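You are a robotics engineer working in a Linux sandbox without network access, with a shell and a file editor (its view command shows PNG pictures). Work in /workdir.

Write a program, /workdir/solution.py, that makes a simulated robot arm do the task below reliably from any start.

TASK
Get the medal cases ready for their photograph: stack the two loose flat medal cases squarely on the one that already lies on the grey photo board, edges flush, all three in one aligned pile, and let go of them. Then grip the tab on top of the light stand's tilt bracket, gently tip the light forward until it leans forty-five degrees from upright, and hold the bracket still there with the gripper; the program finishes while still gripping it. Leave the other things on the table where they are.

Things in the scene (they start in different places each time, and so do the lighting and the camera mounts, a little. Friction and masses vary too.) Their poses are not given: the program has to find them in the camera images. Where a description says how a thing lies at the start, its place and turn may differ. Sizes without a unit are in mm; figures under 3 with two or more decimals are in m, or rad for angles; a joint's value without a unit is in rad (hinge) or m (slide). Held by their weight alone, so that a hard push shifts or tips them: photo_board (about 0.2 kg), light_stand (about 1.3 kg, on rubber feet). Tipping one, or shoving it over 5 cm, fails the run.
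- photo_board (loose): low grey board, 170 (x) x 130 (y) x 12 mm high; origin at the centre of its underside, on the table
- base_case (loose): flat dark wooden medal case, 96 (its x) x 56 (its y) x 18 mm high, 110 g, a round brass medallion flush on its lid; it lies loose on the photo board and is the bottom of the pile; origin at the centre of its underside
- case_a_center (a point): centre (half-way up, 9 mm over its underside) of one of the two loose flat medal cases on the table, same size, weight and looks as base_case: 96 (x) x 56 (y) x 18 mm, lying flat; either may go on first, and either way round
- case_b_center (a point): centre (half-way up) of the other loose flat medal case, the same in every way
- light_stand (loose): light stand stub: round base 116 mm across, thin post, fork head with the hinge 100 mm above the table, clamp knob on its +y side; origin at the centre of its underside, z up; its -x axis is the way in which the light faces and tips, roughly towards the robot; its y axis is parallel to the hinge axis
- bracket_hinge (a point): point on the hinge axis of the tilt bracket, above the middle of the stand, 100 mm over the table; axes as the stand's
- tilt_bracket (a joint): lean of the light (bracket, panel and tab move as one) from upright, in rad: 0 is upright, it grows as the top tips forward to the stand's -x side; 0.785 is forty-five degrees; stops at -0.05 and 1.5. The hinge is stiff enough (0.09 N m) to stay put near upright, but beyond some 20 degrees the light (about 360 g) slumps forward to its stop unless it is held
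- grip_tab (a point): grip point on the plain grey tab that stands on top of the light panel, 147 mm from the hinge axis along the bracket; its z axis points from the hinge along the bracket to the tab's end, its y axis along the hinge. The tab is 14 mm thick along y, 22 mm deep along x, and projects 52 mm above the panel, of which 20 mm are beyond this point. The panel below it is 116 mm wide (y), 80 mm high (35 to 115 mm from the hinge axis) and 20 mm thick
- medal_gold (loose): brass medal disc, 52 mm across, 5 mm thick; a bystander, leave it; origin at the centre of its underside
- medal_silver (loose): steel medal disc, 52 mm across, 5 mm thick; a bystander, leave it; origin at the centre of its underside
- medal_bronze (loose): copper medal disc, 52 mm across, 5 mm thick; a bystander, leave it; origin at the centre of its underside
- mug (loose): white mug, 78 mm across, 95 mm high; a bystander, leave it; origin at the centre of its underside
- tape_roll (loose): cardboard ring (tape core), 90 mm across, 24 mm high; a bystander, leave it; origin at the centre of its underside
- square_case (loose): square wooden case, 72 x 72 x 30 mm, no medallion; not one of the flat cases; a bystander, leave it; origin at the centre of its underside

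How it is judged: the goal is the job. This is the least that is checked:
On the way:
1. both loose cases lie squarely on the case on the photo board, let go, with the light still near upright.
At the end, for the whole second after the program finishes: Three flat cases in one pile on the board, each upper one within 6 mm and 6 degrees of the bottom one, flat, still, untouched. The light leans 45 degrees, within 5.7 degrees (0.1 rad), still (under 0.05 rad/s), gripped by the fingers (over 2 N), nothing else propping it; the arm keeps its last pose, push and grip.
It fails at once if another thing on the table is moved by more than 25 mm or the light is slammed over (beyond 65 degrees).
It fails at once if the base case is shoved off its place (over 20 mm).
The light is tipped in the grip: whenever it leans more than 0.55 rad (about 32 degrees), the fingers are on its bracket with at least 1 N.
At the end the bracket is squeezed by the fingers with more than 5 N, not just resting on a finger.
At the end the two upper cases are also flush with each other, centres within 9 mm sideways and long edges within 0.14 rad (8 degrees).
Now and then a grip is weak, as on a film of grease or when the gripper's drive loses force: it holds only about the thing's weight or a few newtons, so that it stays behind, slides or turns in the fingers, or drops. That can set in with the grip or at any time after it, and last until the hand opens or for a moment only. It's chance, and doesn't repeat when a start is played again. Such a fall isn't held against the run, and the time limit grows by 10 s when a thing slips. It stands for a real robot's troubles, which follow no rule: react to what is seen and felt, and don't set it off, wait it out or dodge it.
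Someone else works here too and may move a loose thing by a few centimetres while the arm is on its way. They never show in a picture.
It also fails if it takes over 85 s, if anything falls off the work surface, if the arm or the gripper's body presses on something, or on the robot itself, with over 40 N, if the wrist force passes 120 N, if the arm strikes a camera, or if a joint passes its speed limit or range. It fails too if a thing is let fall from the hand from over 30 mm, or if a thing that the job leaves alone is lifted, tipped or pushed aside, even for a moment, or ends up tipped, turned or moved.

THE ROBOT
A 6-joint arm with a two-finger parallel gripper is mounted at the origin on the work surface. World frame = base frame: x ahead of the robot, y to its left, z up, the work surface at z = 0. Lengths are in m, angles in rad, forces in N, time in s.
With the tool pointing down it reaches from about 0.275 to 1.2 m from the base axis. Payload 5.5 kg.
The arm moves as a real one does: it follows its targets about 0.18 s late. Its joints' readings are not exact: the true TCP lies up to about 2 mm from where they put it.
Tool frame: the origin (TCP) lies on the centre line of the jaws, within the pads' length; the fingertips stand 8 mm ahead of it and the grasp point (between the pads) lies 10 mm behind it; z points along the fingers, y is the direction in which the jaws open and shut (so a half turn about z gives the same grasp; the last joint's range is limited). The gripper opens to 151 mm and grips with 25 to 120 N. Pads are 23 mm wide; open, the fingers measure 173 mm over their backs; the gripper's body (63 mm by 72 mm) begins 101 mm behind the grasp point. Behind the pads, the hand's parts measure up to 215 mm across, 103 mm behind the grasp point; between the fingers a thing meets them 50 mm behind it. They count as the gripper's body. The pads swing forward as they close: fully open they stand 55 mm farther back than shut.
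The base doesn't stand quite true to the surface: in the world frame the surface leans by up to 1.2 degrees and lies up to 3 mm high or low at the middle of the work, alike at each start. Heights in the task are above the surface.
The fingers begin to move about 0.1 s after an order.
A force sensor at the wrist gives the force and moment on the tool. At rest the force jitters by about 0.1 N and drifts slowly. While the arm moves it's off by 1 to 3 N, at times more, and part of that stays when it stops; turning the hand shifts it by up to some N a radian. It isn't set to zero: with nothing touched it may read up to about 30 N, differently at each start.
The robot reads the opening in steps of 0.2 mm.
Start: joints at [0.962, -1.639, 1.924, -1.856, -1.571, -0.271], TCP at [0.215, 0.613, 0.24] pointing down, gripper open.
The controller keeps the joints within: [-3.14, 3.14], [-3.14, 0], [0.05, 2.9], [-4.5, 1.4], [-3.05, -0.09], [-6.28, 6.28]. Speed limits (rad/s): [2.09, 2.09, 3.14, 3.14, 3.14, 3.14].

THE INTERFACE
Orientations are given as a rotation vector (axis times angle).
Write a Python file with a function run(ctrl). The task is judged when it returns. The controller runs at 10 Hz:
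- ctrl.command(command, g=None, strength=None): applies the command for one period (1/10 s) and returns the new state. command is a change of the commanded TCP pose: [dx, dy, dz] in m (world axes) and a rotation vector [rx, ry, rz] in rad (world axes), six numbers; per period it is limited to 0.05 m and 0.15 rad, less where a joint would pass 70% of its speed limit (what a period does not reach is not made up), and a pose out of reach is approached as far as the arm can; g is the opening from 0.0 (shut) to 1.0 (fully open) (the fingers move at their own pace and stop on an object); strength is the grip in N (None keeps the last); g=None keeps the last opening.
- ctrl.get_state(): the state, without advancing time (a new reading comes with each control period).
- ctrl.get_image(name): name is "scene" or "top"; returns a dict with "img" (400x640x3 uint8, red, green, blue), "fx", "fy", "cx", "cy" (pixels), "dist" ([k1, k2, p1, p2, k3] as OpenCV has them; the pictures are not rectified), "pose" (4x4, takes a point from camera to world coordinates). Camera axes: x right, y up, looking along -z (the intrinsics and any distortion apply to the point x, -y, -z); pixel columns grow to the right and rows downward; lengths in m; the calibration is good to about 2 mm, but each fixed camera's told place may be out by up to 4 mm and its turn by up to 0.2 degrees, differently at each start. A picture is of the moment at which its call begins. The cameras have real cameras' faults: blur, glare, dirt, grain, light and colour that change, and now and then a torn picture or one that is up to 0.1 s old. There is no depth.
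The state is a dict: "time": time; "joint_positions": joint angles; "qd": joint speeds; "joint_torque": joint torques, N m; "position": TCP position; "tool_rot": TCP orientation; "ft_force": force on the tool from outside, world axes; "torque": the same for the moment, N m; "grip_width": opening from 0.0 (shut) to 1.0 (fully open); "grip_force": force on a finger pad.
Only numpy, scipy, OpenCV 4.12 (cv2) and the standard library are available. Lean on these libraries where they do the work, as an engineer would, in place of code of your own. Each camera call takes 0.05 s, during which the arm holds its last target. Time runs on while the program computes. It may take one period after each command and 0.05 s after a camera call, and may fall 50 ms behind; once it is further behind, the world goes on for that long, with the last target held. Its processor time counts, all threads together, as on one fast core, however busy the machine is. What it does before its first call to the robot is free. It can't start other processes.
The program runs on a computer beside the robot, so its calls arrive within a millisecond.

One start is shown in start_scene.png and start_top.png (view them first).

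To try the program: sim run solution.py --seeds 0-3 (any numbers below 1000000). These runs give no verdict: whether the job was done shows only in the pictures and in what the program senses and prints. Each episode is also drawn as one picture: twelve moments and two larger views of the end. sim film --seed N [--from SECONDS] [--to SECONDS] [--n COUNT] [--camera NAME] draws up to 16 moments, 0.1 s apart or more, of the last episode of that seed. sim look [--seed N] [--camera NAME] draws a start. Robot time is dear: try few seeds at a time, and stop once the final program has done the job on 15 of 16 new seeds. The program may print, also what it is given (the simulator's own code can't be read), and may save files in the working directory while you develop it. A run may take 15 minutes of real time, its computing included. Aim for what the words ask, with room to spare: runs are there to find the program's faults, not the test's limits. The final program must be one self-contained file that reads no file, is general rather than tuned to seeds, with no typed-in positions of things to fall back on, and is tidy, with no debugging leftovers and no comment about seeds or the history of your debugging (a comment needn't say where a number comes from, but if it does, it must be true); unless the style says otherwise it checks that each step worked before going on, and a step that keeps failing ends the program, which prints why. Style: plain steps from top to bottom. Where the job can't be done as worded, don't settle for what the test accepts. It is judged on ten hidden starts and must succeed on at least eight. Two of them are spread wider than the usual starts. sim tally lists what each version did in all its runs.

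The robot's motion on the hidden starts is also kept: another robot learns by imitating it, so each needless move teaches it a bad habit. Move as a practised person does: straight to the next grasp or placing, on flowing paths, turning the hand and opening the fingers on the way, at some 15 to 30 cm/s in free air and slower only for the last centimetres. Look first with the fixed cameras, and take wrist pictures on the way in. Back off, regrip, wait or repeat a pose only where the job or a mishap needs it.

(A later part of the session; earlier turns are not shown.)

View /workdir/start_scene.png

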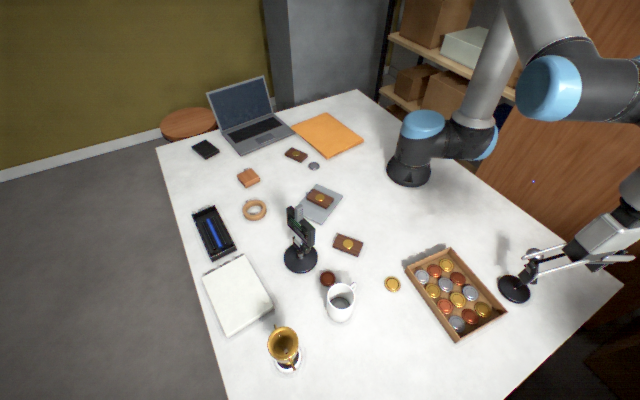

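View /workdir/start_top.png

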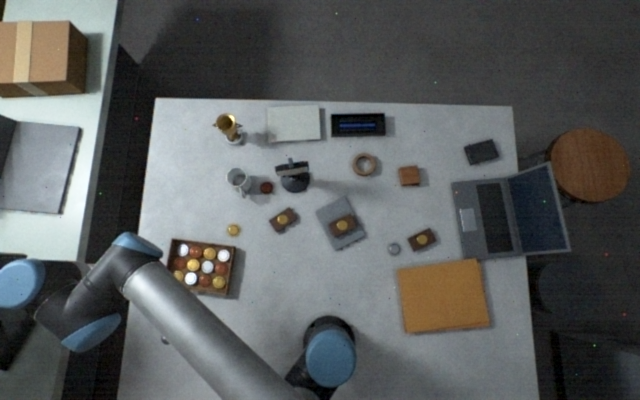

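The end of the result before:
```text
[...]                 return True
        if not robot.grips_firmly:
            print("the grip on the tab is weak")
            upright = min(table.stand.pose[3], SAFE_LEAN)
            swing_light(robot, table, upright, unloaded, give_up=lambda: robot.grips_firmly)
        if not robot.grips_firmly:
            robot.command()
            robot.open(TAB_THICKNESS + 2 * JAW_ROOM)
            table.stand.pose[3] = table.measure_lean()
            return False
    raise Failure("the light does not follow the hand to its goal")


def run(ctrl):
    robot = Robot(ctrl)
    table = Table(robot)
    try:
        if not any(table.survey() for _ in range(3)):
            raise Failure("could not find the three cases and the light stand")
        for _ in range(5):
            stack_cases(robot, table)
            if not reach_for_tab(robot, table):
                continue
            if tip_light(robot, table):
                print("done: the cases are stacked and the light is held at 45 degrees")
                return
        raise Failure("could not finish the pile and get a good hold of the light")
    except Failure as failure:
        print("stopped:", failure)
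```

```bash
cd /workdir && sim run solution.py --seeds 6000-6015 2>&1 | tail -80
```

```text
  peaks (forces smoothed over 0.04 s; joint_speed as a share of its limit): {'wrist_N': 9.57, 'joint_speed': 0.37}; upsets: ['case_a was moved 20 mm at 9.4 s']
  printed:
    done: the cases are stacked and the light is held at 45 degrees
seed 6001: ran (20.18 s, 1.03 s of it while the program computed)
  peaks (forces smoothed over 0.04 s; joint_speed as a share of its limit): {'wrist_N': 10.47, 'joint_speed': 0.48}
  printed:
    done: the cases are stacked and the light is held at 45 degrees
seed 6002: ran (20.89 s, 0.69 s of it while the program computed)
  peaks (forces smoothed over 0.04 s; joint_speed as a share of its limit): {'wrist_N': 11.44, 'joint_speed': 0.31}; upsets: ['case_a was moved 30 mm at 3.2 s']
  printed:
    done: the cases are stacked and the light is held at 45 degrees
seed 6003: ran (20.75 s, 0.8 s of it while the program computed)
  peaks (forces smoothed over 0.04 s; joint_speed as a share of its limit): {'wrist_N': 10.94, 'joint_speed': 0.56}
  printed:
    done: the cases are stacked and the light is held at 45 degrees
seed 6004: ran (21.06 s, 1.11 s of it while the program computed)
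  peaks (forces smoothed over 0.04 s; joint_speed as a share of its limit): {'wrist_N': 15.68, 'joint_speed': 0.5}
  printed:
    done: the cases are stacked and the light is held at 45 degrees
seed 6005: ran (21.22 s, 1.18 s of it while the program computed)
  peaks (forces smoothed over 0.04 s; joint_speed as a share of its limit): {'wrist_N': 14.27, 'joint_speed': 0.44}; upsets: ['case_a was moved 30 mm at 7.0 s']
  printed:
    done: the cases are stacked and the light is held at 45 degrees
seed 6006: ran (20.16 s, 0.96 s of it while the program computed)
  peaks (forces smoothed over 0.04 s; joint_speed as a share of its limit): {'wrist_N': 10.11, 'joint_speed': 0.39}
  printed:
    done: the cases are stacked and the light is held at 45 degrees
seed 6007: ran (20.65 s, 1.15 s of it while the program computed)
  peaks (forces smoothed over 0.04 s; joint_speed as a share of its limit): {'wrist_N': 7.91, 'joint_speed': 0.52}
  printed:
    done: the cases are stacked and the light is held at 45 degrees
seed 6008: ran (21.67 s, 1.18 s of it while the program computed)
  peaks (forces smoothed over 0.04 s; joint_speed as a share of its limit): {'wrist_N': 12.75, 'joint_speed': 0.57}
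  printed:
    done: the cases are stacked and the light is held at 45 degrees
seed 6009: ran (23.2 s, 1.15 s of it while the program computed)
  peaks (forces smoothed over 0.04 s; joint_speed as a share of its limit): {'wrist_N': 10.96, 'joint_speed': 0.52}
  printed:
    done: the cases are stacked and the light is held at 45 degrees
seed 6010: ran (20.07 s, 1.07 s of it while the program computed)
  peaks (forces smoothed over 0.04 s; joint_speed as a share of its limit): {'wrist_N': 14.28, 'joint_speed': 0.47}; upsets: ['case_a was moved 23 mm at 6.1 s']
  printed:
    done: the cases are stacked and the light is held at 45 degrees
seed 6011: ran (21.4 s, 0.95 s of it while the program computed)
  peaks (forces smoothed over 0.04 s; joint_speed as a share of its limit): {'wrist_N': 14.86, 'joint_speed': 0.29}; upsets: ['case_a was moved 17 mm at 6.3 s']
  printed:
    done: the cases are stacked and the light is held at 45 degrees
seed 6012: ran (20.67 s, 1.32 s of it while the program computed)
  peaks (forces smoothed over 0.04 s; joint_speed as a share of its limit): {'wrist_N': 13.19, 'joint_speed': 0.29}
  printed:
    done: the cases are stacked and the light is held at 45 degrees
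seed 6013: ran (21.95 s, 1.15 s of it while the program computed)
  peaks (forces smoothed over 0.04 s; joint_speed as a share of its limit): {'wrist_N': 12.0, 'joint_speed': 0.35}; upsets: ['case_a was moved 26 mm at 8.1 s']
  printed:
    done: the cases are stacked and the light is held at 45 degrees
seed 6014: ran (20.57 s, 1.17 s of it while the program computed)
  peaks (forces smoothed over 0.04 s; joint_speed as a share of its limit): {'wrist_N': 9.89, 'joint_speed': 0.44}
  printed:
    done: the cases are stacked and the light is held at 45 degrees
seed 6015: ran (22.45 s, 1.15 s of it while the program computed)
  peaks (forces smoothed over 0.04 s; joint_speed as a share of its limit): {'wrist_N': 15.69, 'joint_speed': 0.41}
  printed:
    done: the cases are stacked and the light is held at 45 degrees
seed 6000 drawn, picture: /workdir/pics/film_103_6000.png
seed 6001 drawn, picture: /workdir/pics/film_103_6001.png
seed 6002 drawn, picture: /workdir/pics/film_103_6002.png
seed 6003 drawn, picture: /workdir/pics/film_103_6003.png
seed 6004 drawn, picture: /workdir/pics/film_103_6004.png
seed 6005 drawn, picture: /workdir/pics/film_103_6005.png
seed 6006 drawn, picture: /workdir/pics/film_103_6006.png
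seed 6007 drawn, picture: /workdir/pics/film_103_6007.png
seed 6008 drawn, picture: /workdir/pics/film_103_6008.png
seed 6009 drawn, picture: /workdir/pics/film_103_6009.png
seed 6010 drawn, picture: /workdir/pics/film_103_6010.png
seed 6011 drawn, picture: /workdir/pics/film_103_6011.png
seed 6012 drawn, picture: /workdir/pics/film_103_6012.png
seed 6013 drawn, picture: /workdir/pics/film_103_6013.png
seed 6014 drawn, picture: /workdir/pics/film_103_6014.png
seed 6015 drawn, picture: /workdir/pics/film_103_6015.png
16 run
```

```bash
cd /workdir && python3 - <<'E'
import cv2,numpy as np
ims=[cv2.imread(f'pics/film_103_{s}.png') for s in range(6000,6016)]
print(ims[0].shape)
def mont(crops,n): return np.vstack([np.hstack(crops[i:i+n]) for i in range(0,len(crops),n)])
for k in range(2):
    c=[im[675:,:].copy() for im in ims[8*k:8*k+8]]
    for i,x in enumerate(c): cv2.putText(x,str(6000+8*k+i),(10,50),0,1,(0,0,255),2)
    cv2.imwrite(f'pics/m{k}.png',mont(c,2))
cv2.imwrite('pics/m2.png',mont([cv2.resize(im[800:1030,770:1000],None,fx=2,fy=2,interpolation=cv2.INTER_CUBIC) for im in ims],4))
E
sim tally | tail -25
```

View /workdir/pics/m2.png

View /workdir/pics/m0.png

View /workdir/pics/m1.png

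```text
(1125, 1200, 3)
versions 1-10: 44 runs
version 11, dev.py: 1 runs, on seeds 6; peak wrist force 20 N, highest fall 24 mm, largest shift of a thing to be left alone 1 mm
version 12, dev.py: 1 runs, on seeds 8; peak wrist force 13 N, highest fall 17 mm, largest shift of a thing to be left alone 0 mm
version 13, dev.py: 1 runs, on seeds 9; peak wrist force 19 N, highest fall 22 mm, largest shift of a thing to be left alone 1 mm
version 14, dev.py: 8 runs, on seeds 100-107; peak wrist force 22 N, highest fall 0 mm, largest shift of a thing to be left alone 1 mm
version 15, dev.py: 1 runs, on seeds 10; peak wrist force 13 N, highest fall 0 mm, largest shift of a thing to be left alone 1 mm
version 16, dev.py: 1 runs, on seeds 11; peak wrist force 24 N, highest fall 0 mm, largest shift of a thing to be left alone 2 mm
version 17, dev.py: 11 runs, on seeds 103,200-209; peak wrist force 16 N, highest fall 0 mm, largest shift of a thing to be left alone 0 mm
version 18, solution.py: 16 runs, on seeds 5000-5015; peak wrist force 79 N, highest fall 0 mm, largest shift of a thing to be left alone 4 mm
version 19, dev.py: 1 runs, on seeds 5000; peak wrist force 9 N, highest fall 0 mm, largest shift of a thing to be left alone 0 mm
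version 20, dev.py: 1 runs, on seeds 5000; peak wrist force 27 N, highest fall 0 mm, largest shift of a thing to be left alone 1 mm
version 21, dev.py: 1 runs, on seeds 5000; peak wrist force 51 N, highest fall 0 mm, largest shift of a thing to be left alone 3 mm
version 22, solution.py as it stands: 16 runs, on seeds 6000-6015; peak wrist force 16 N, highest fall 0 mm, largest shift of a thing to be left alone 0 mm
```

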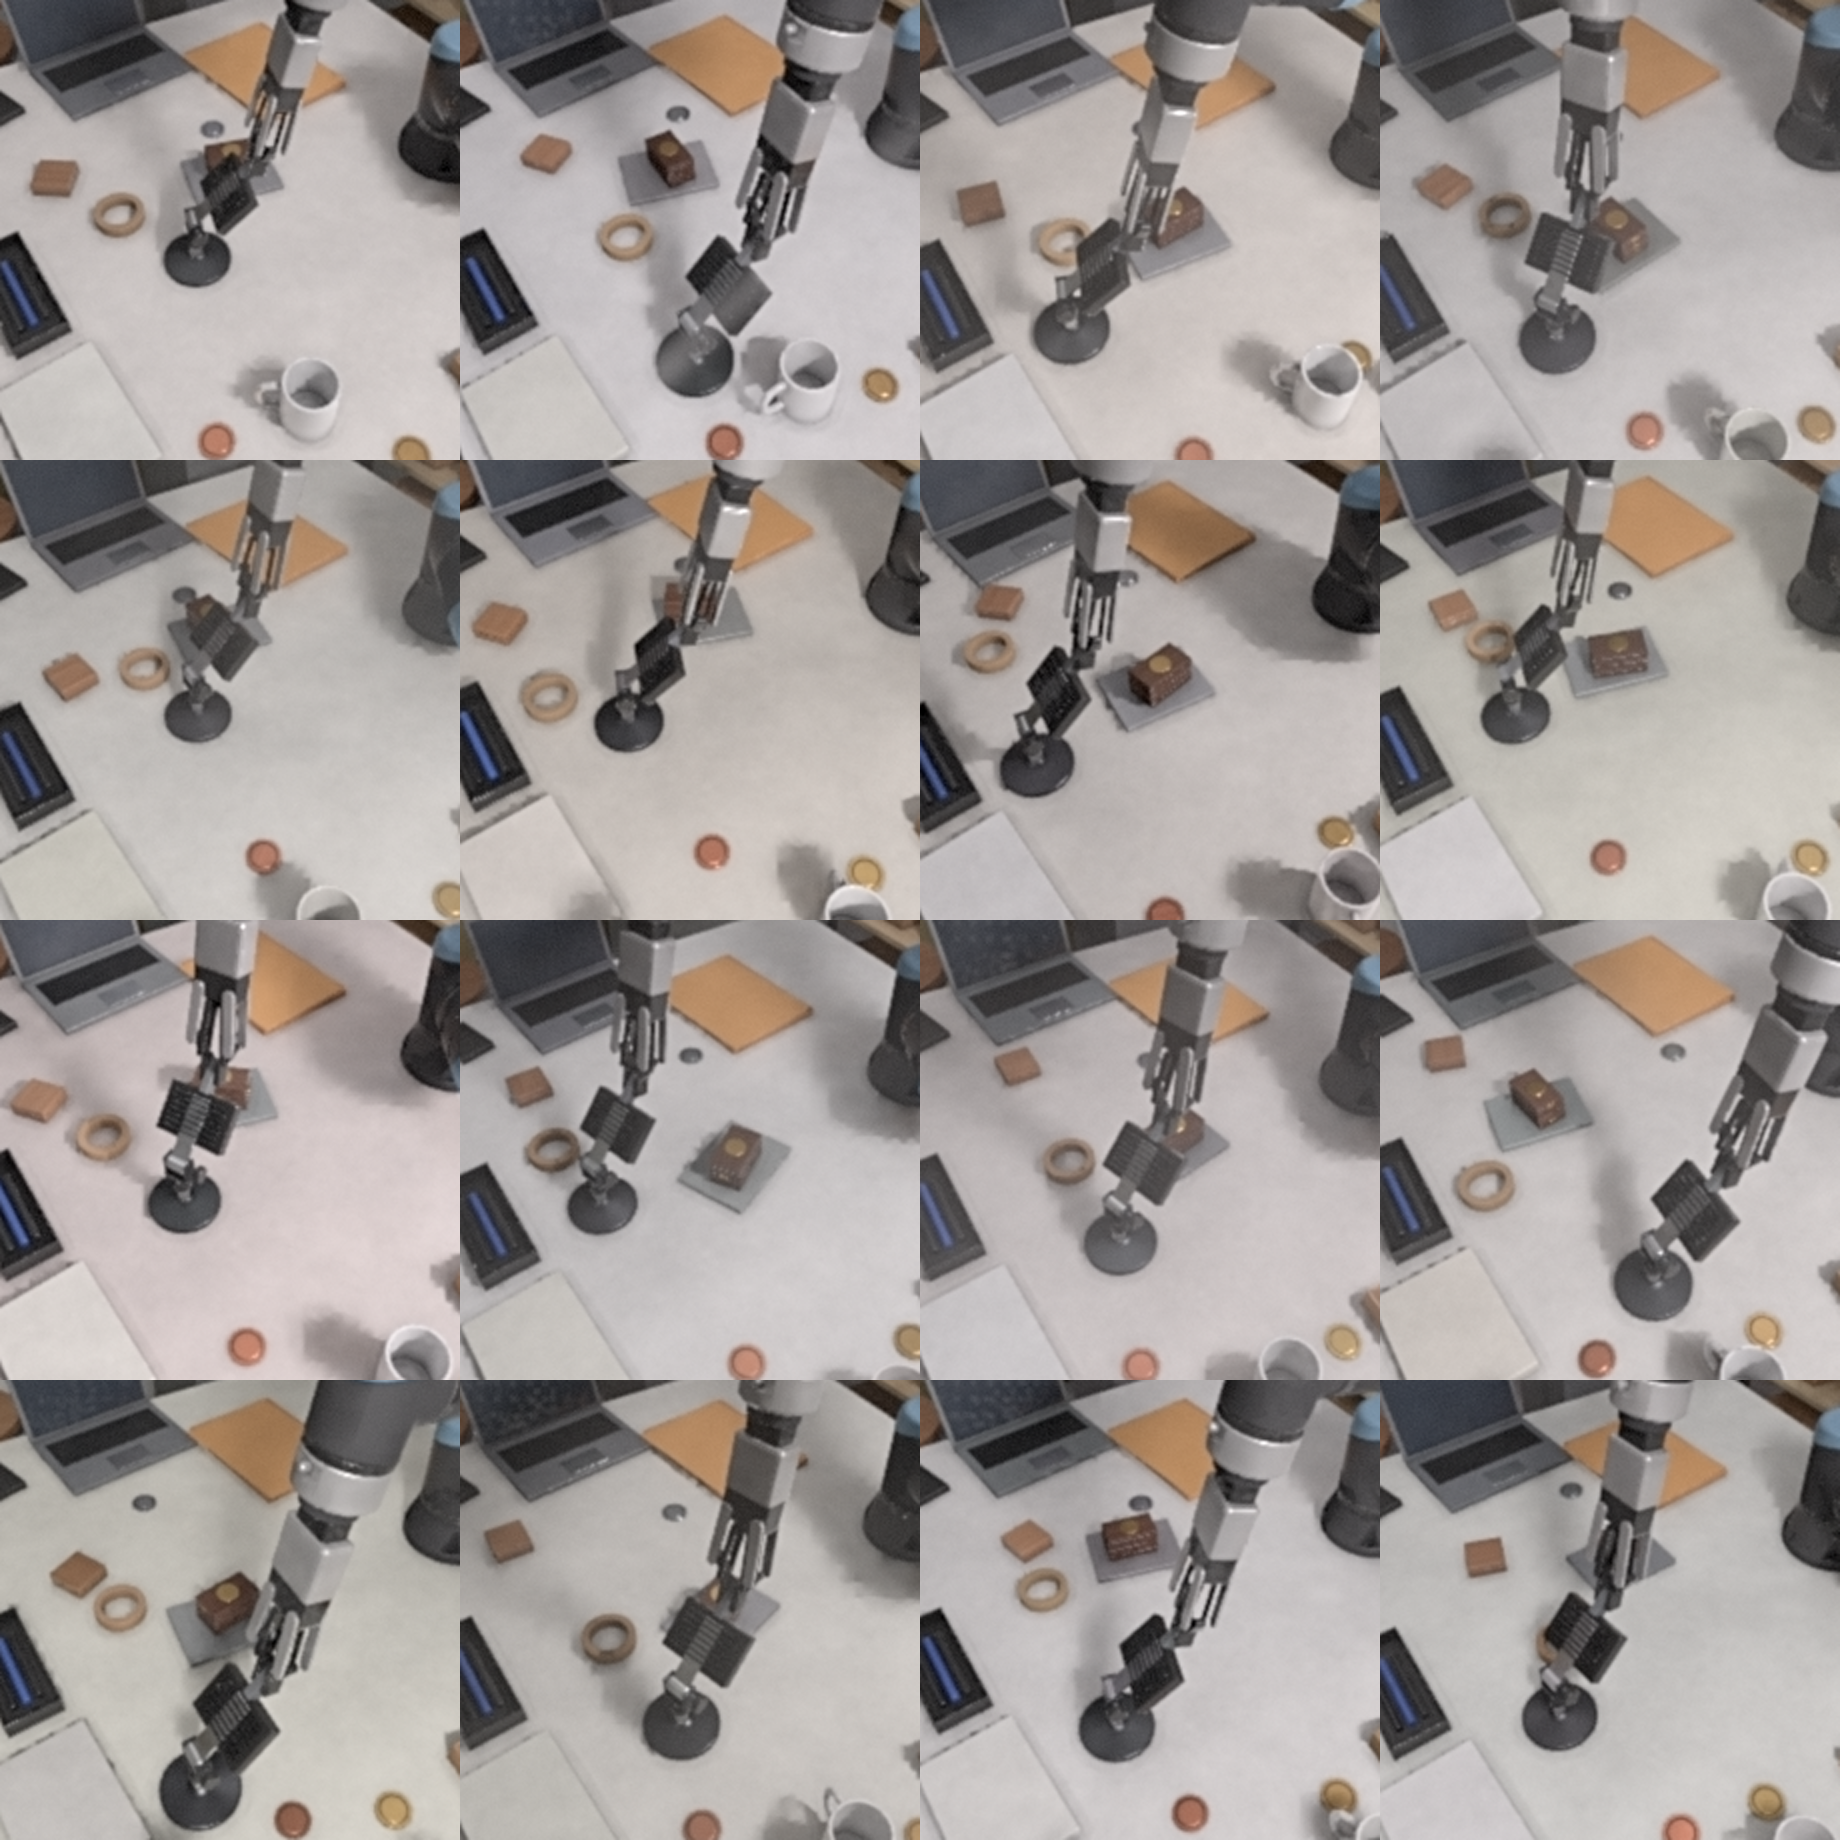

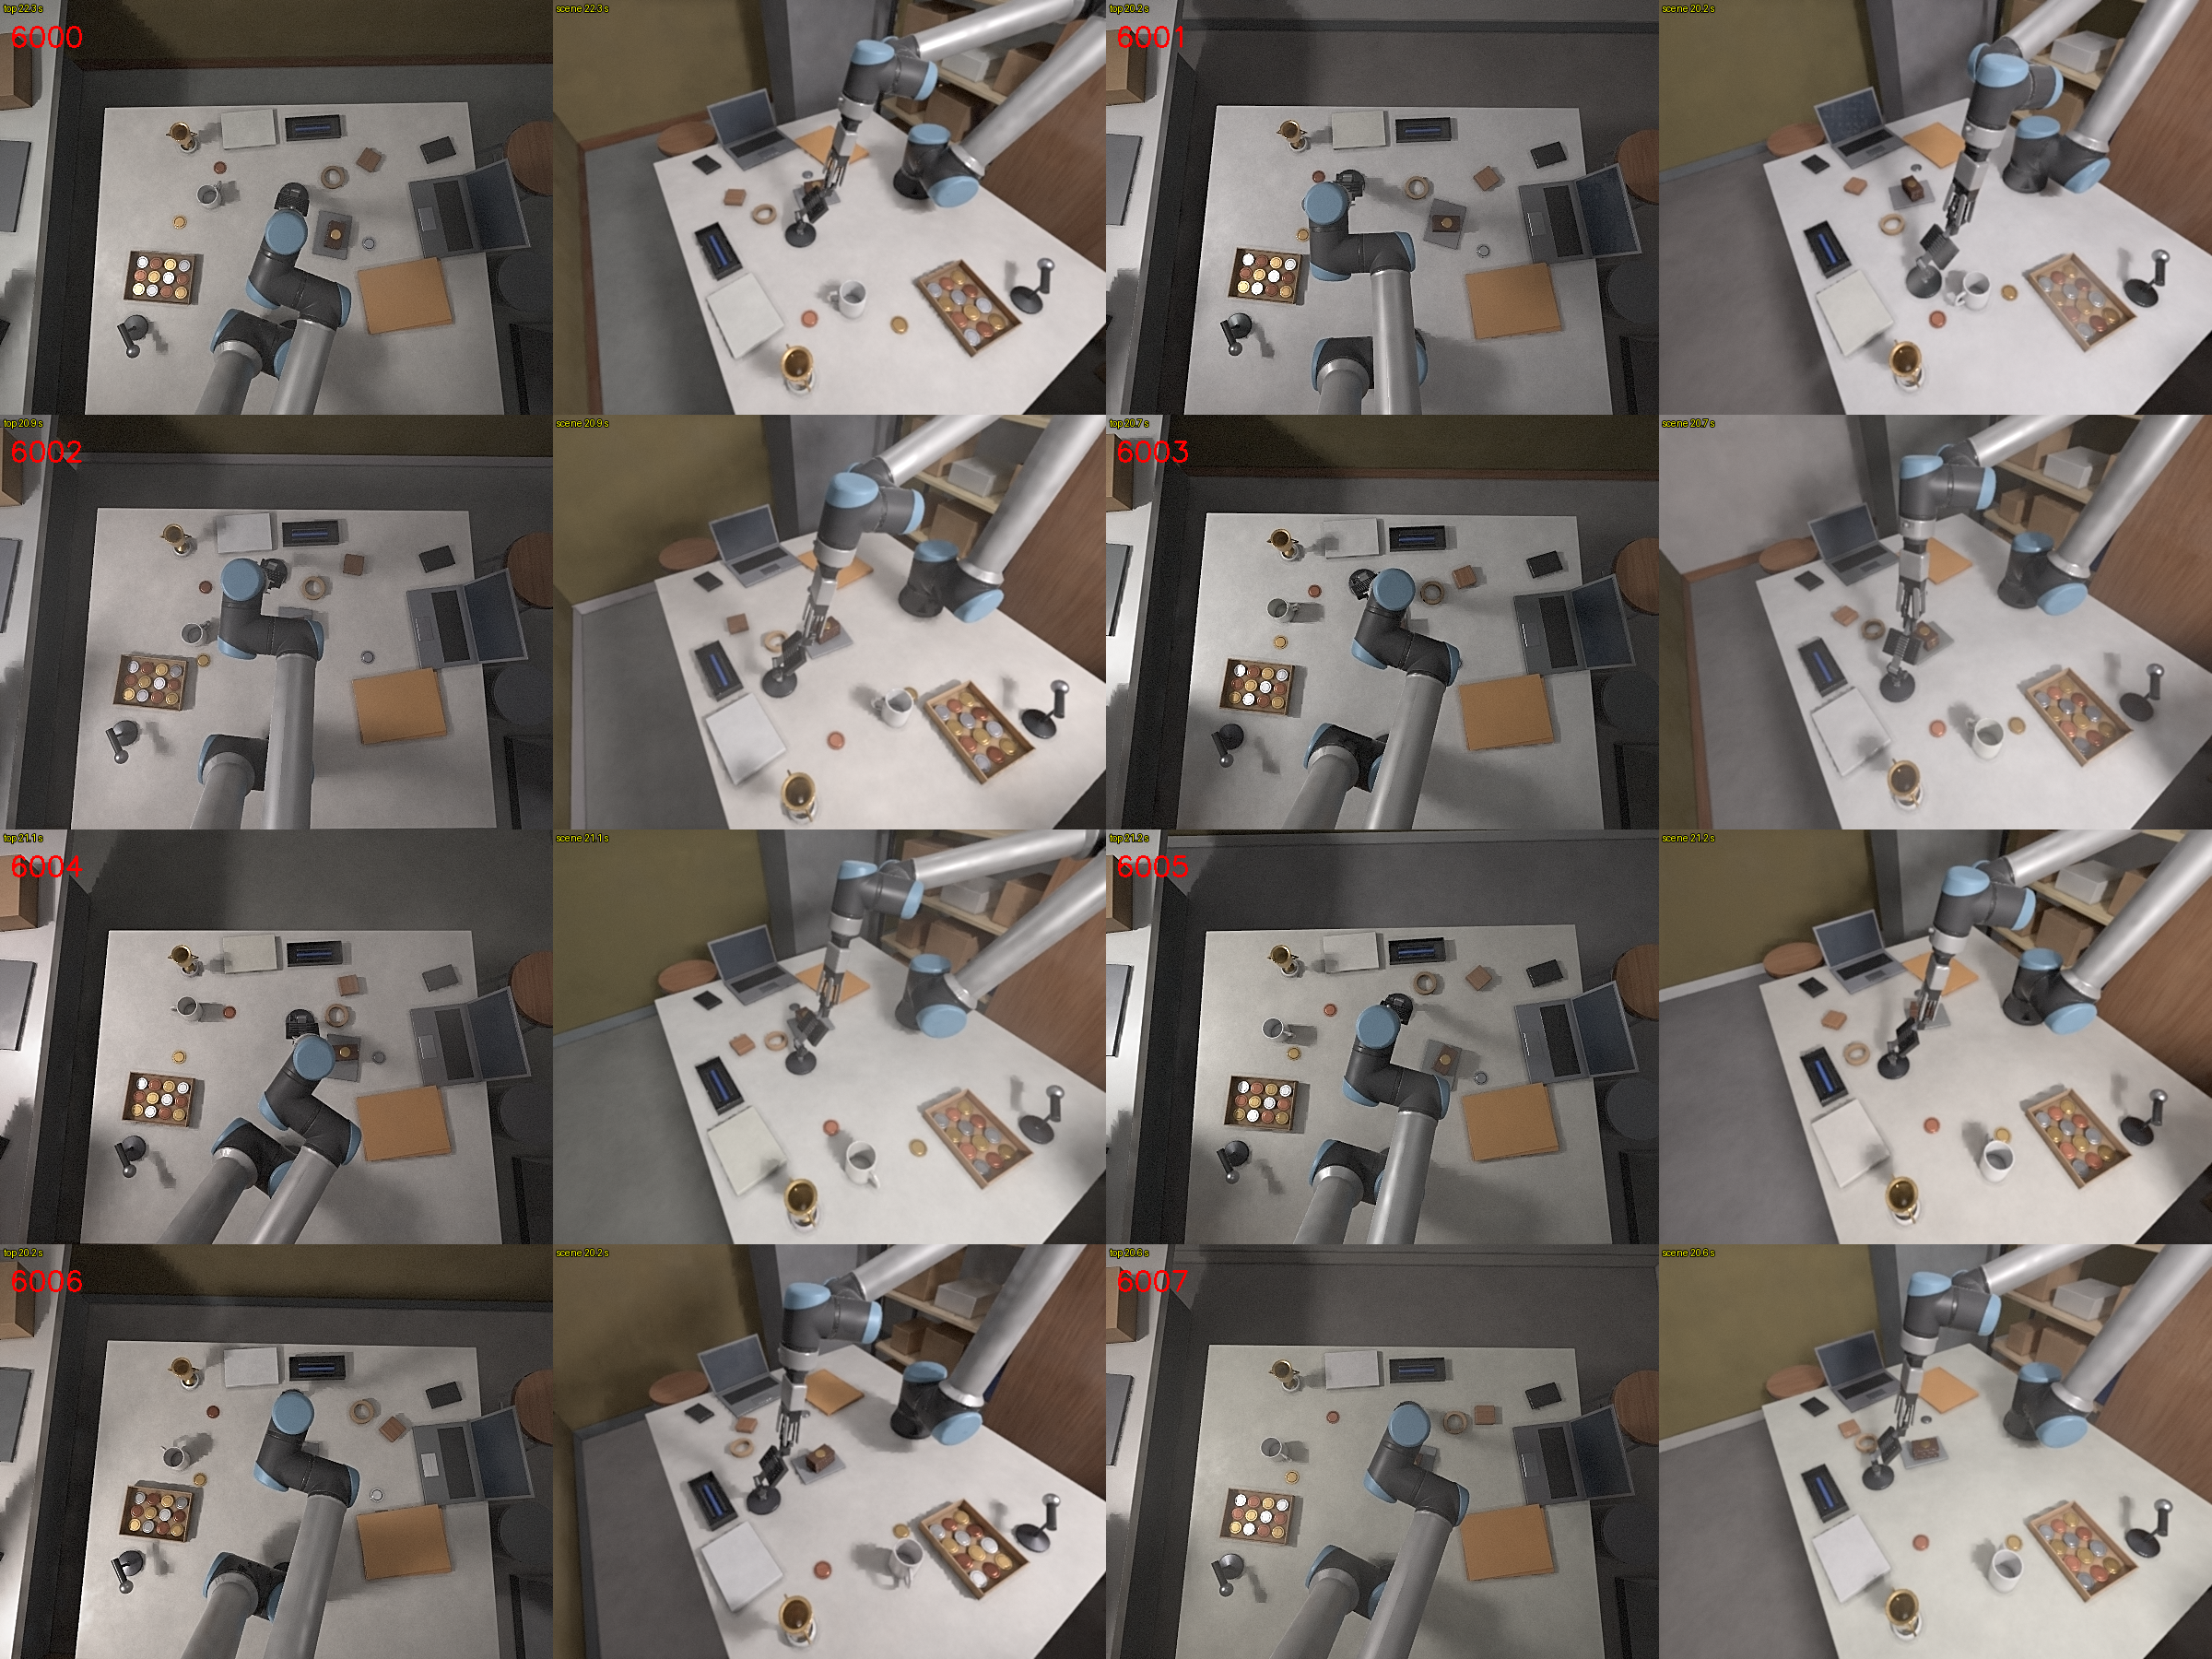

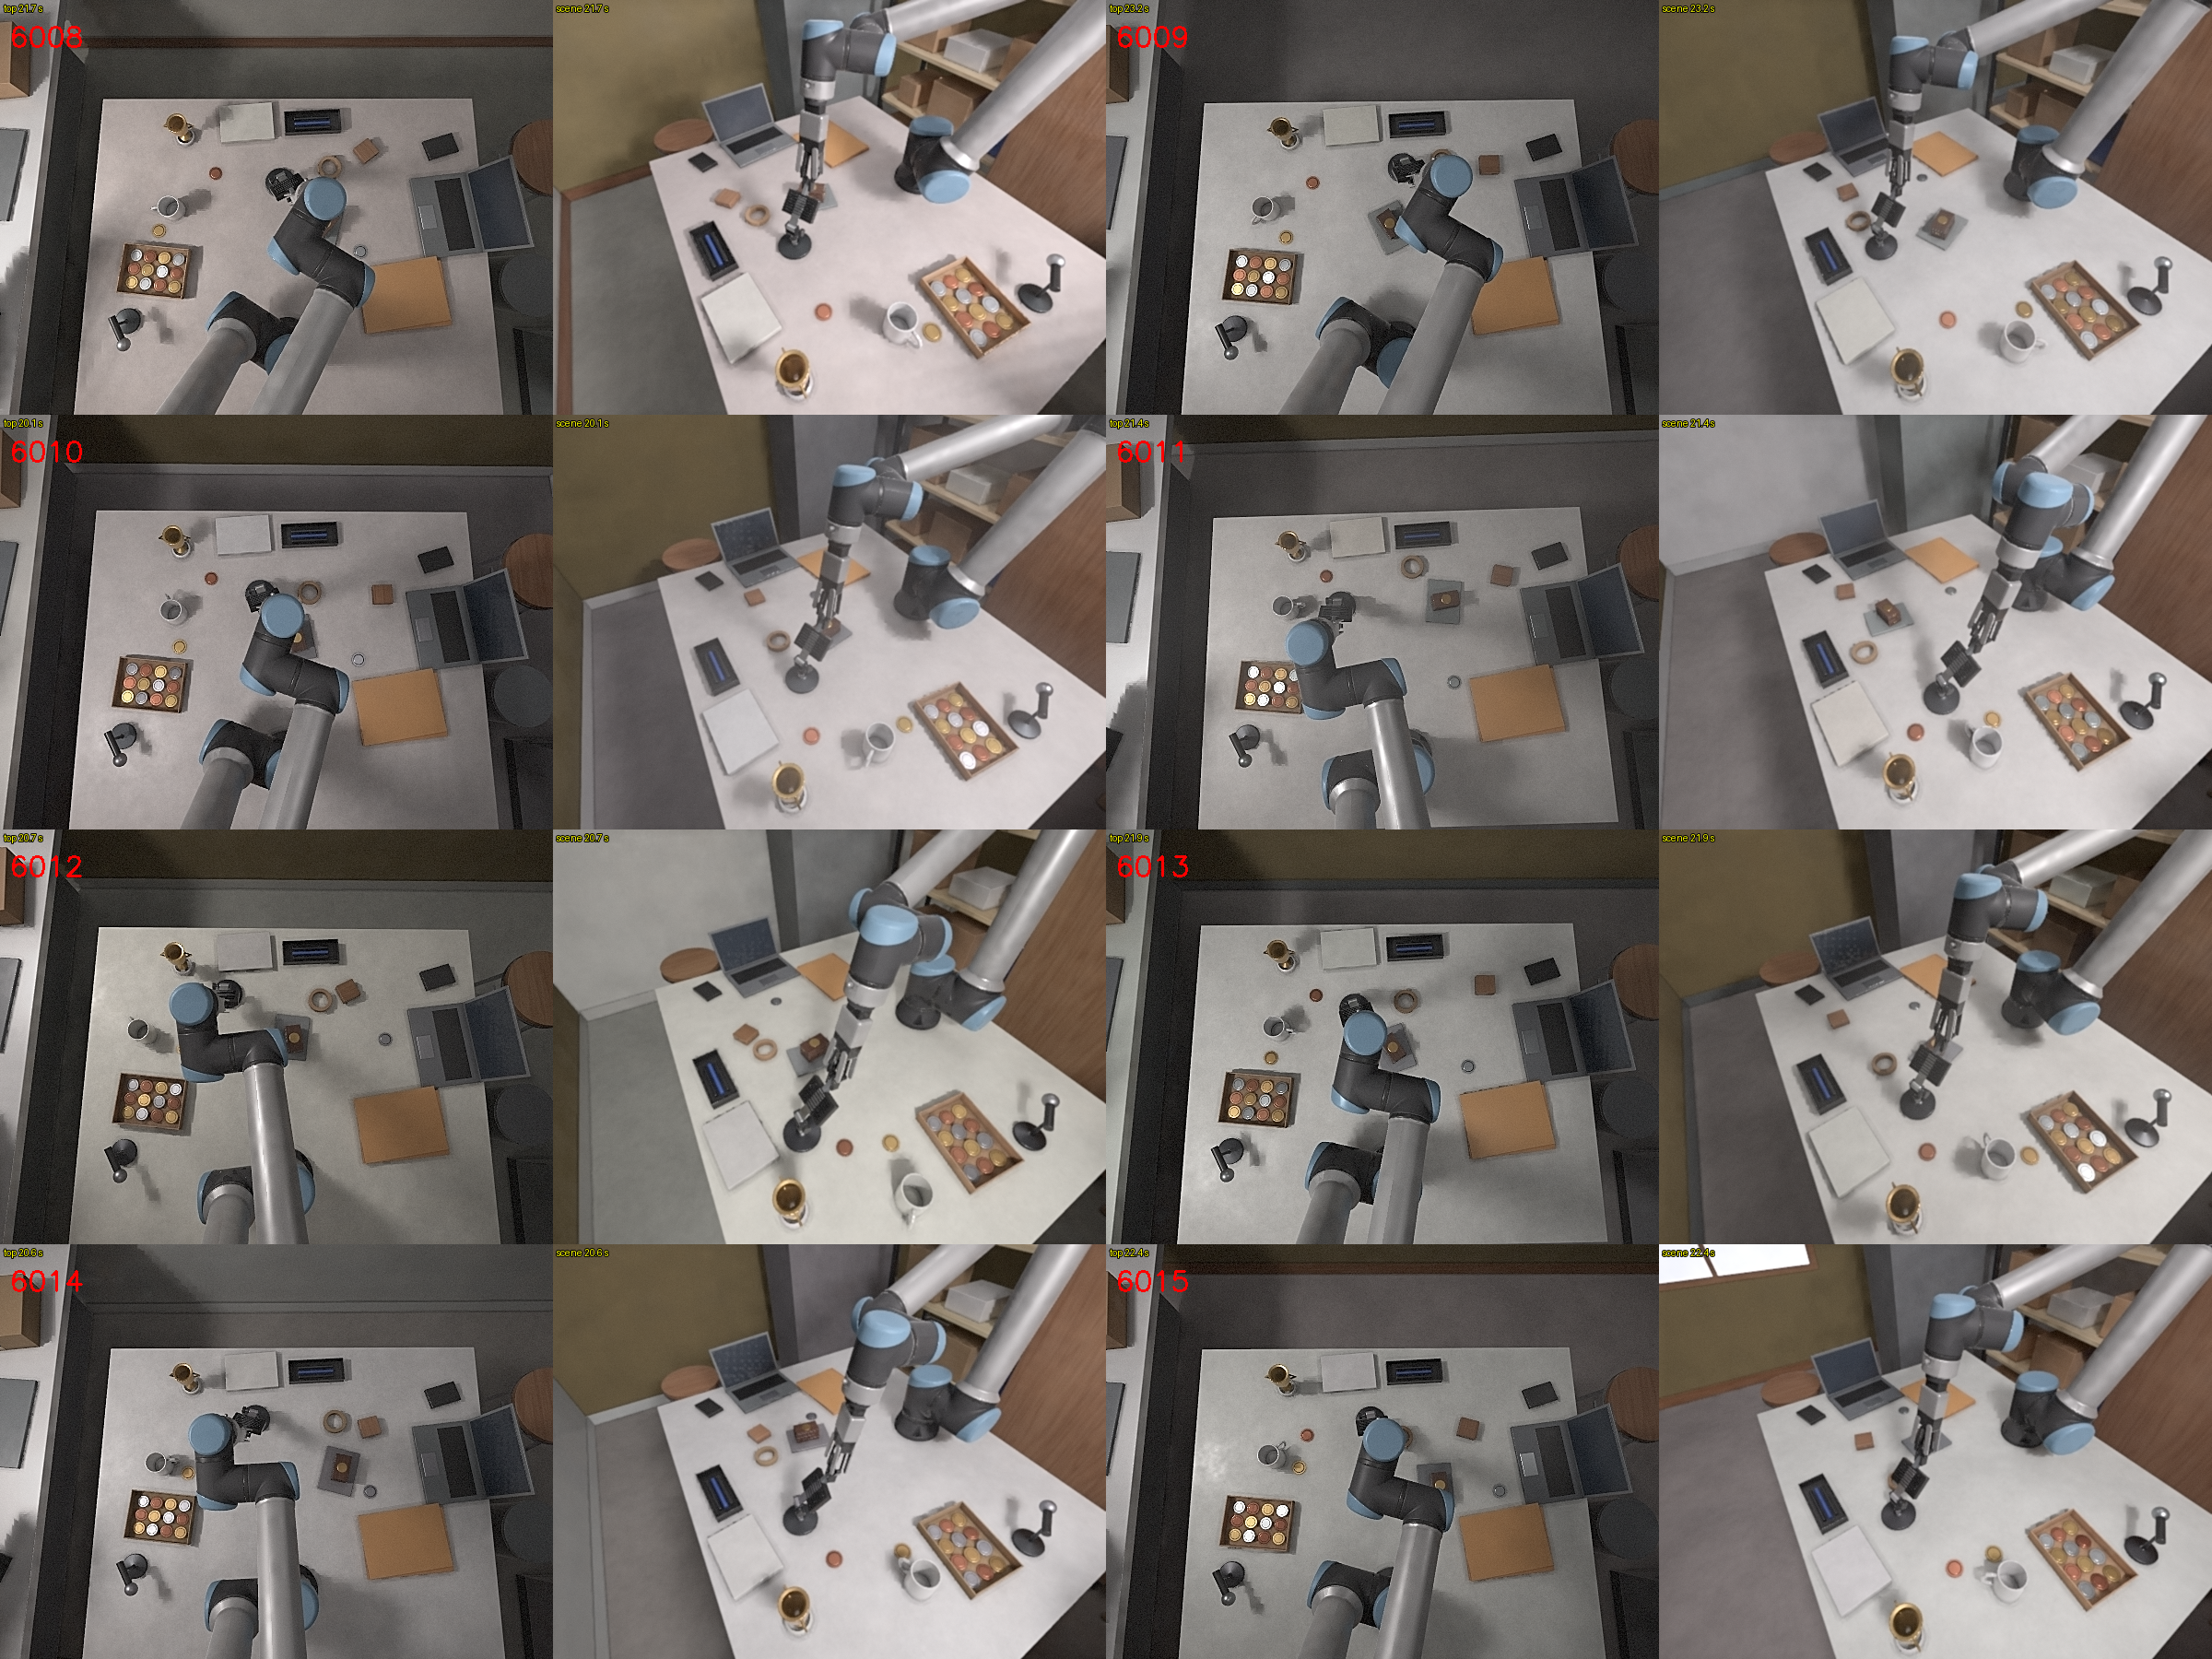

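```bash
cd /workdir && sim film --seed 6008 --from 14 --to 19 --n 4 --camera scene; sim film --seed 6010 --from 13 --to 17.5 --n 4 --camera scene; sim film --seed 6015 --from 15 --to 20 --n 4 --camera scene
```

```text
picture: /workdir/pics/part_18_6008.png
picture: /workdir/pics/part_19_6010.png
picture: /workdir/pics/part_20_6015.png
```

```bash
cd /workdir && python3 - <<'E'
import cv2,numpy as np
ims=[cv2.imread(f) for f in ('pics/part_18_6008.png','pics/part_19_6010.png','pics/part_20_6015.png')]
print([i.shape for i in ims])
cv2.imwrite('pics/m3.png',np.vstack(ims))
E
```

View /workdir/pics/m3.png

```text
[(900, 1200, 3), (900, 1200, 3), (900, 1200, 3)]
```

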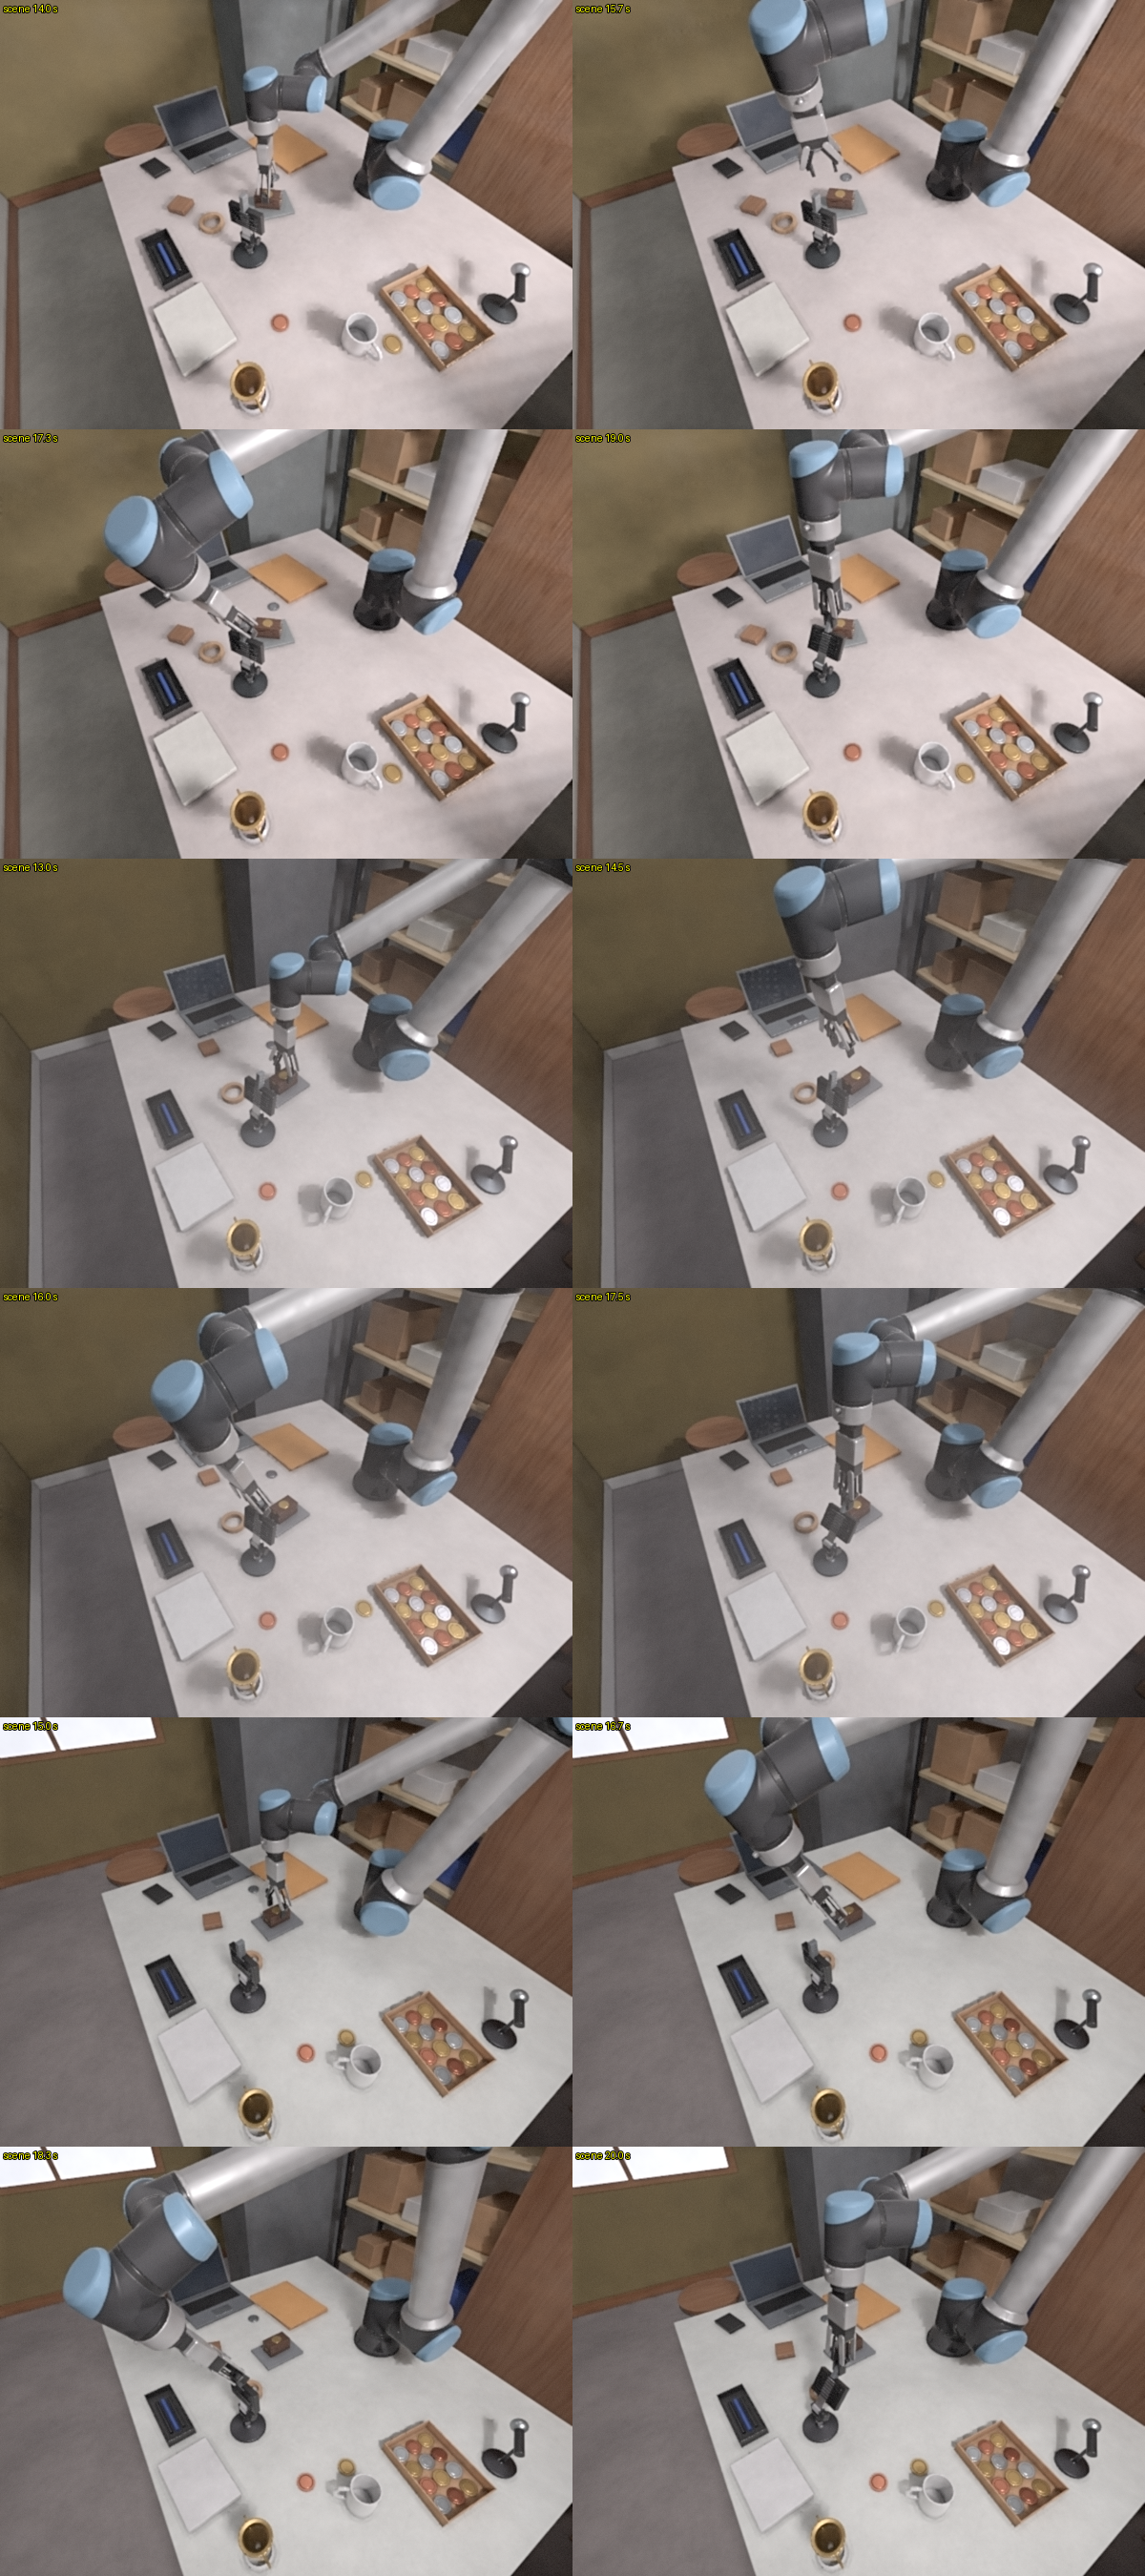

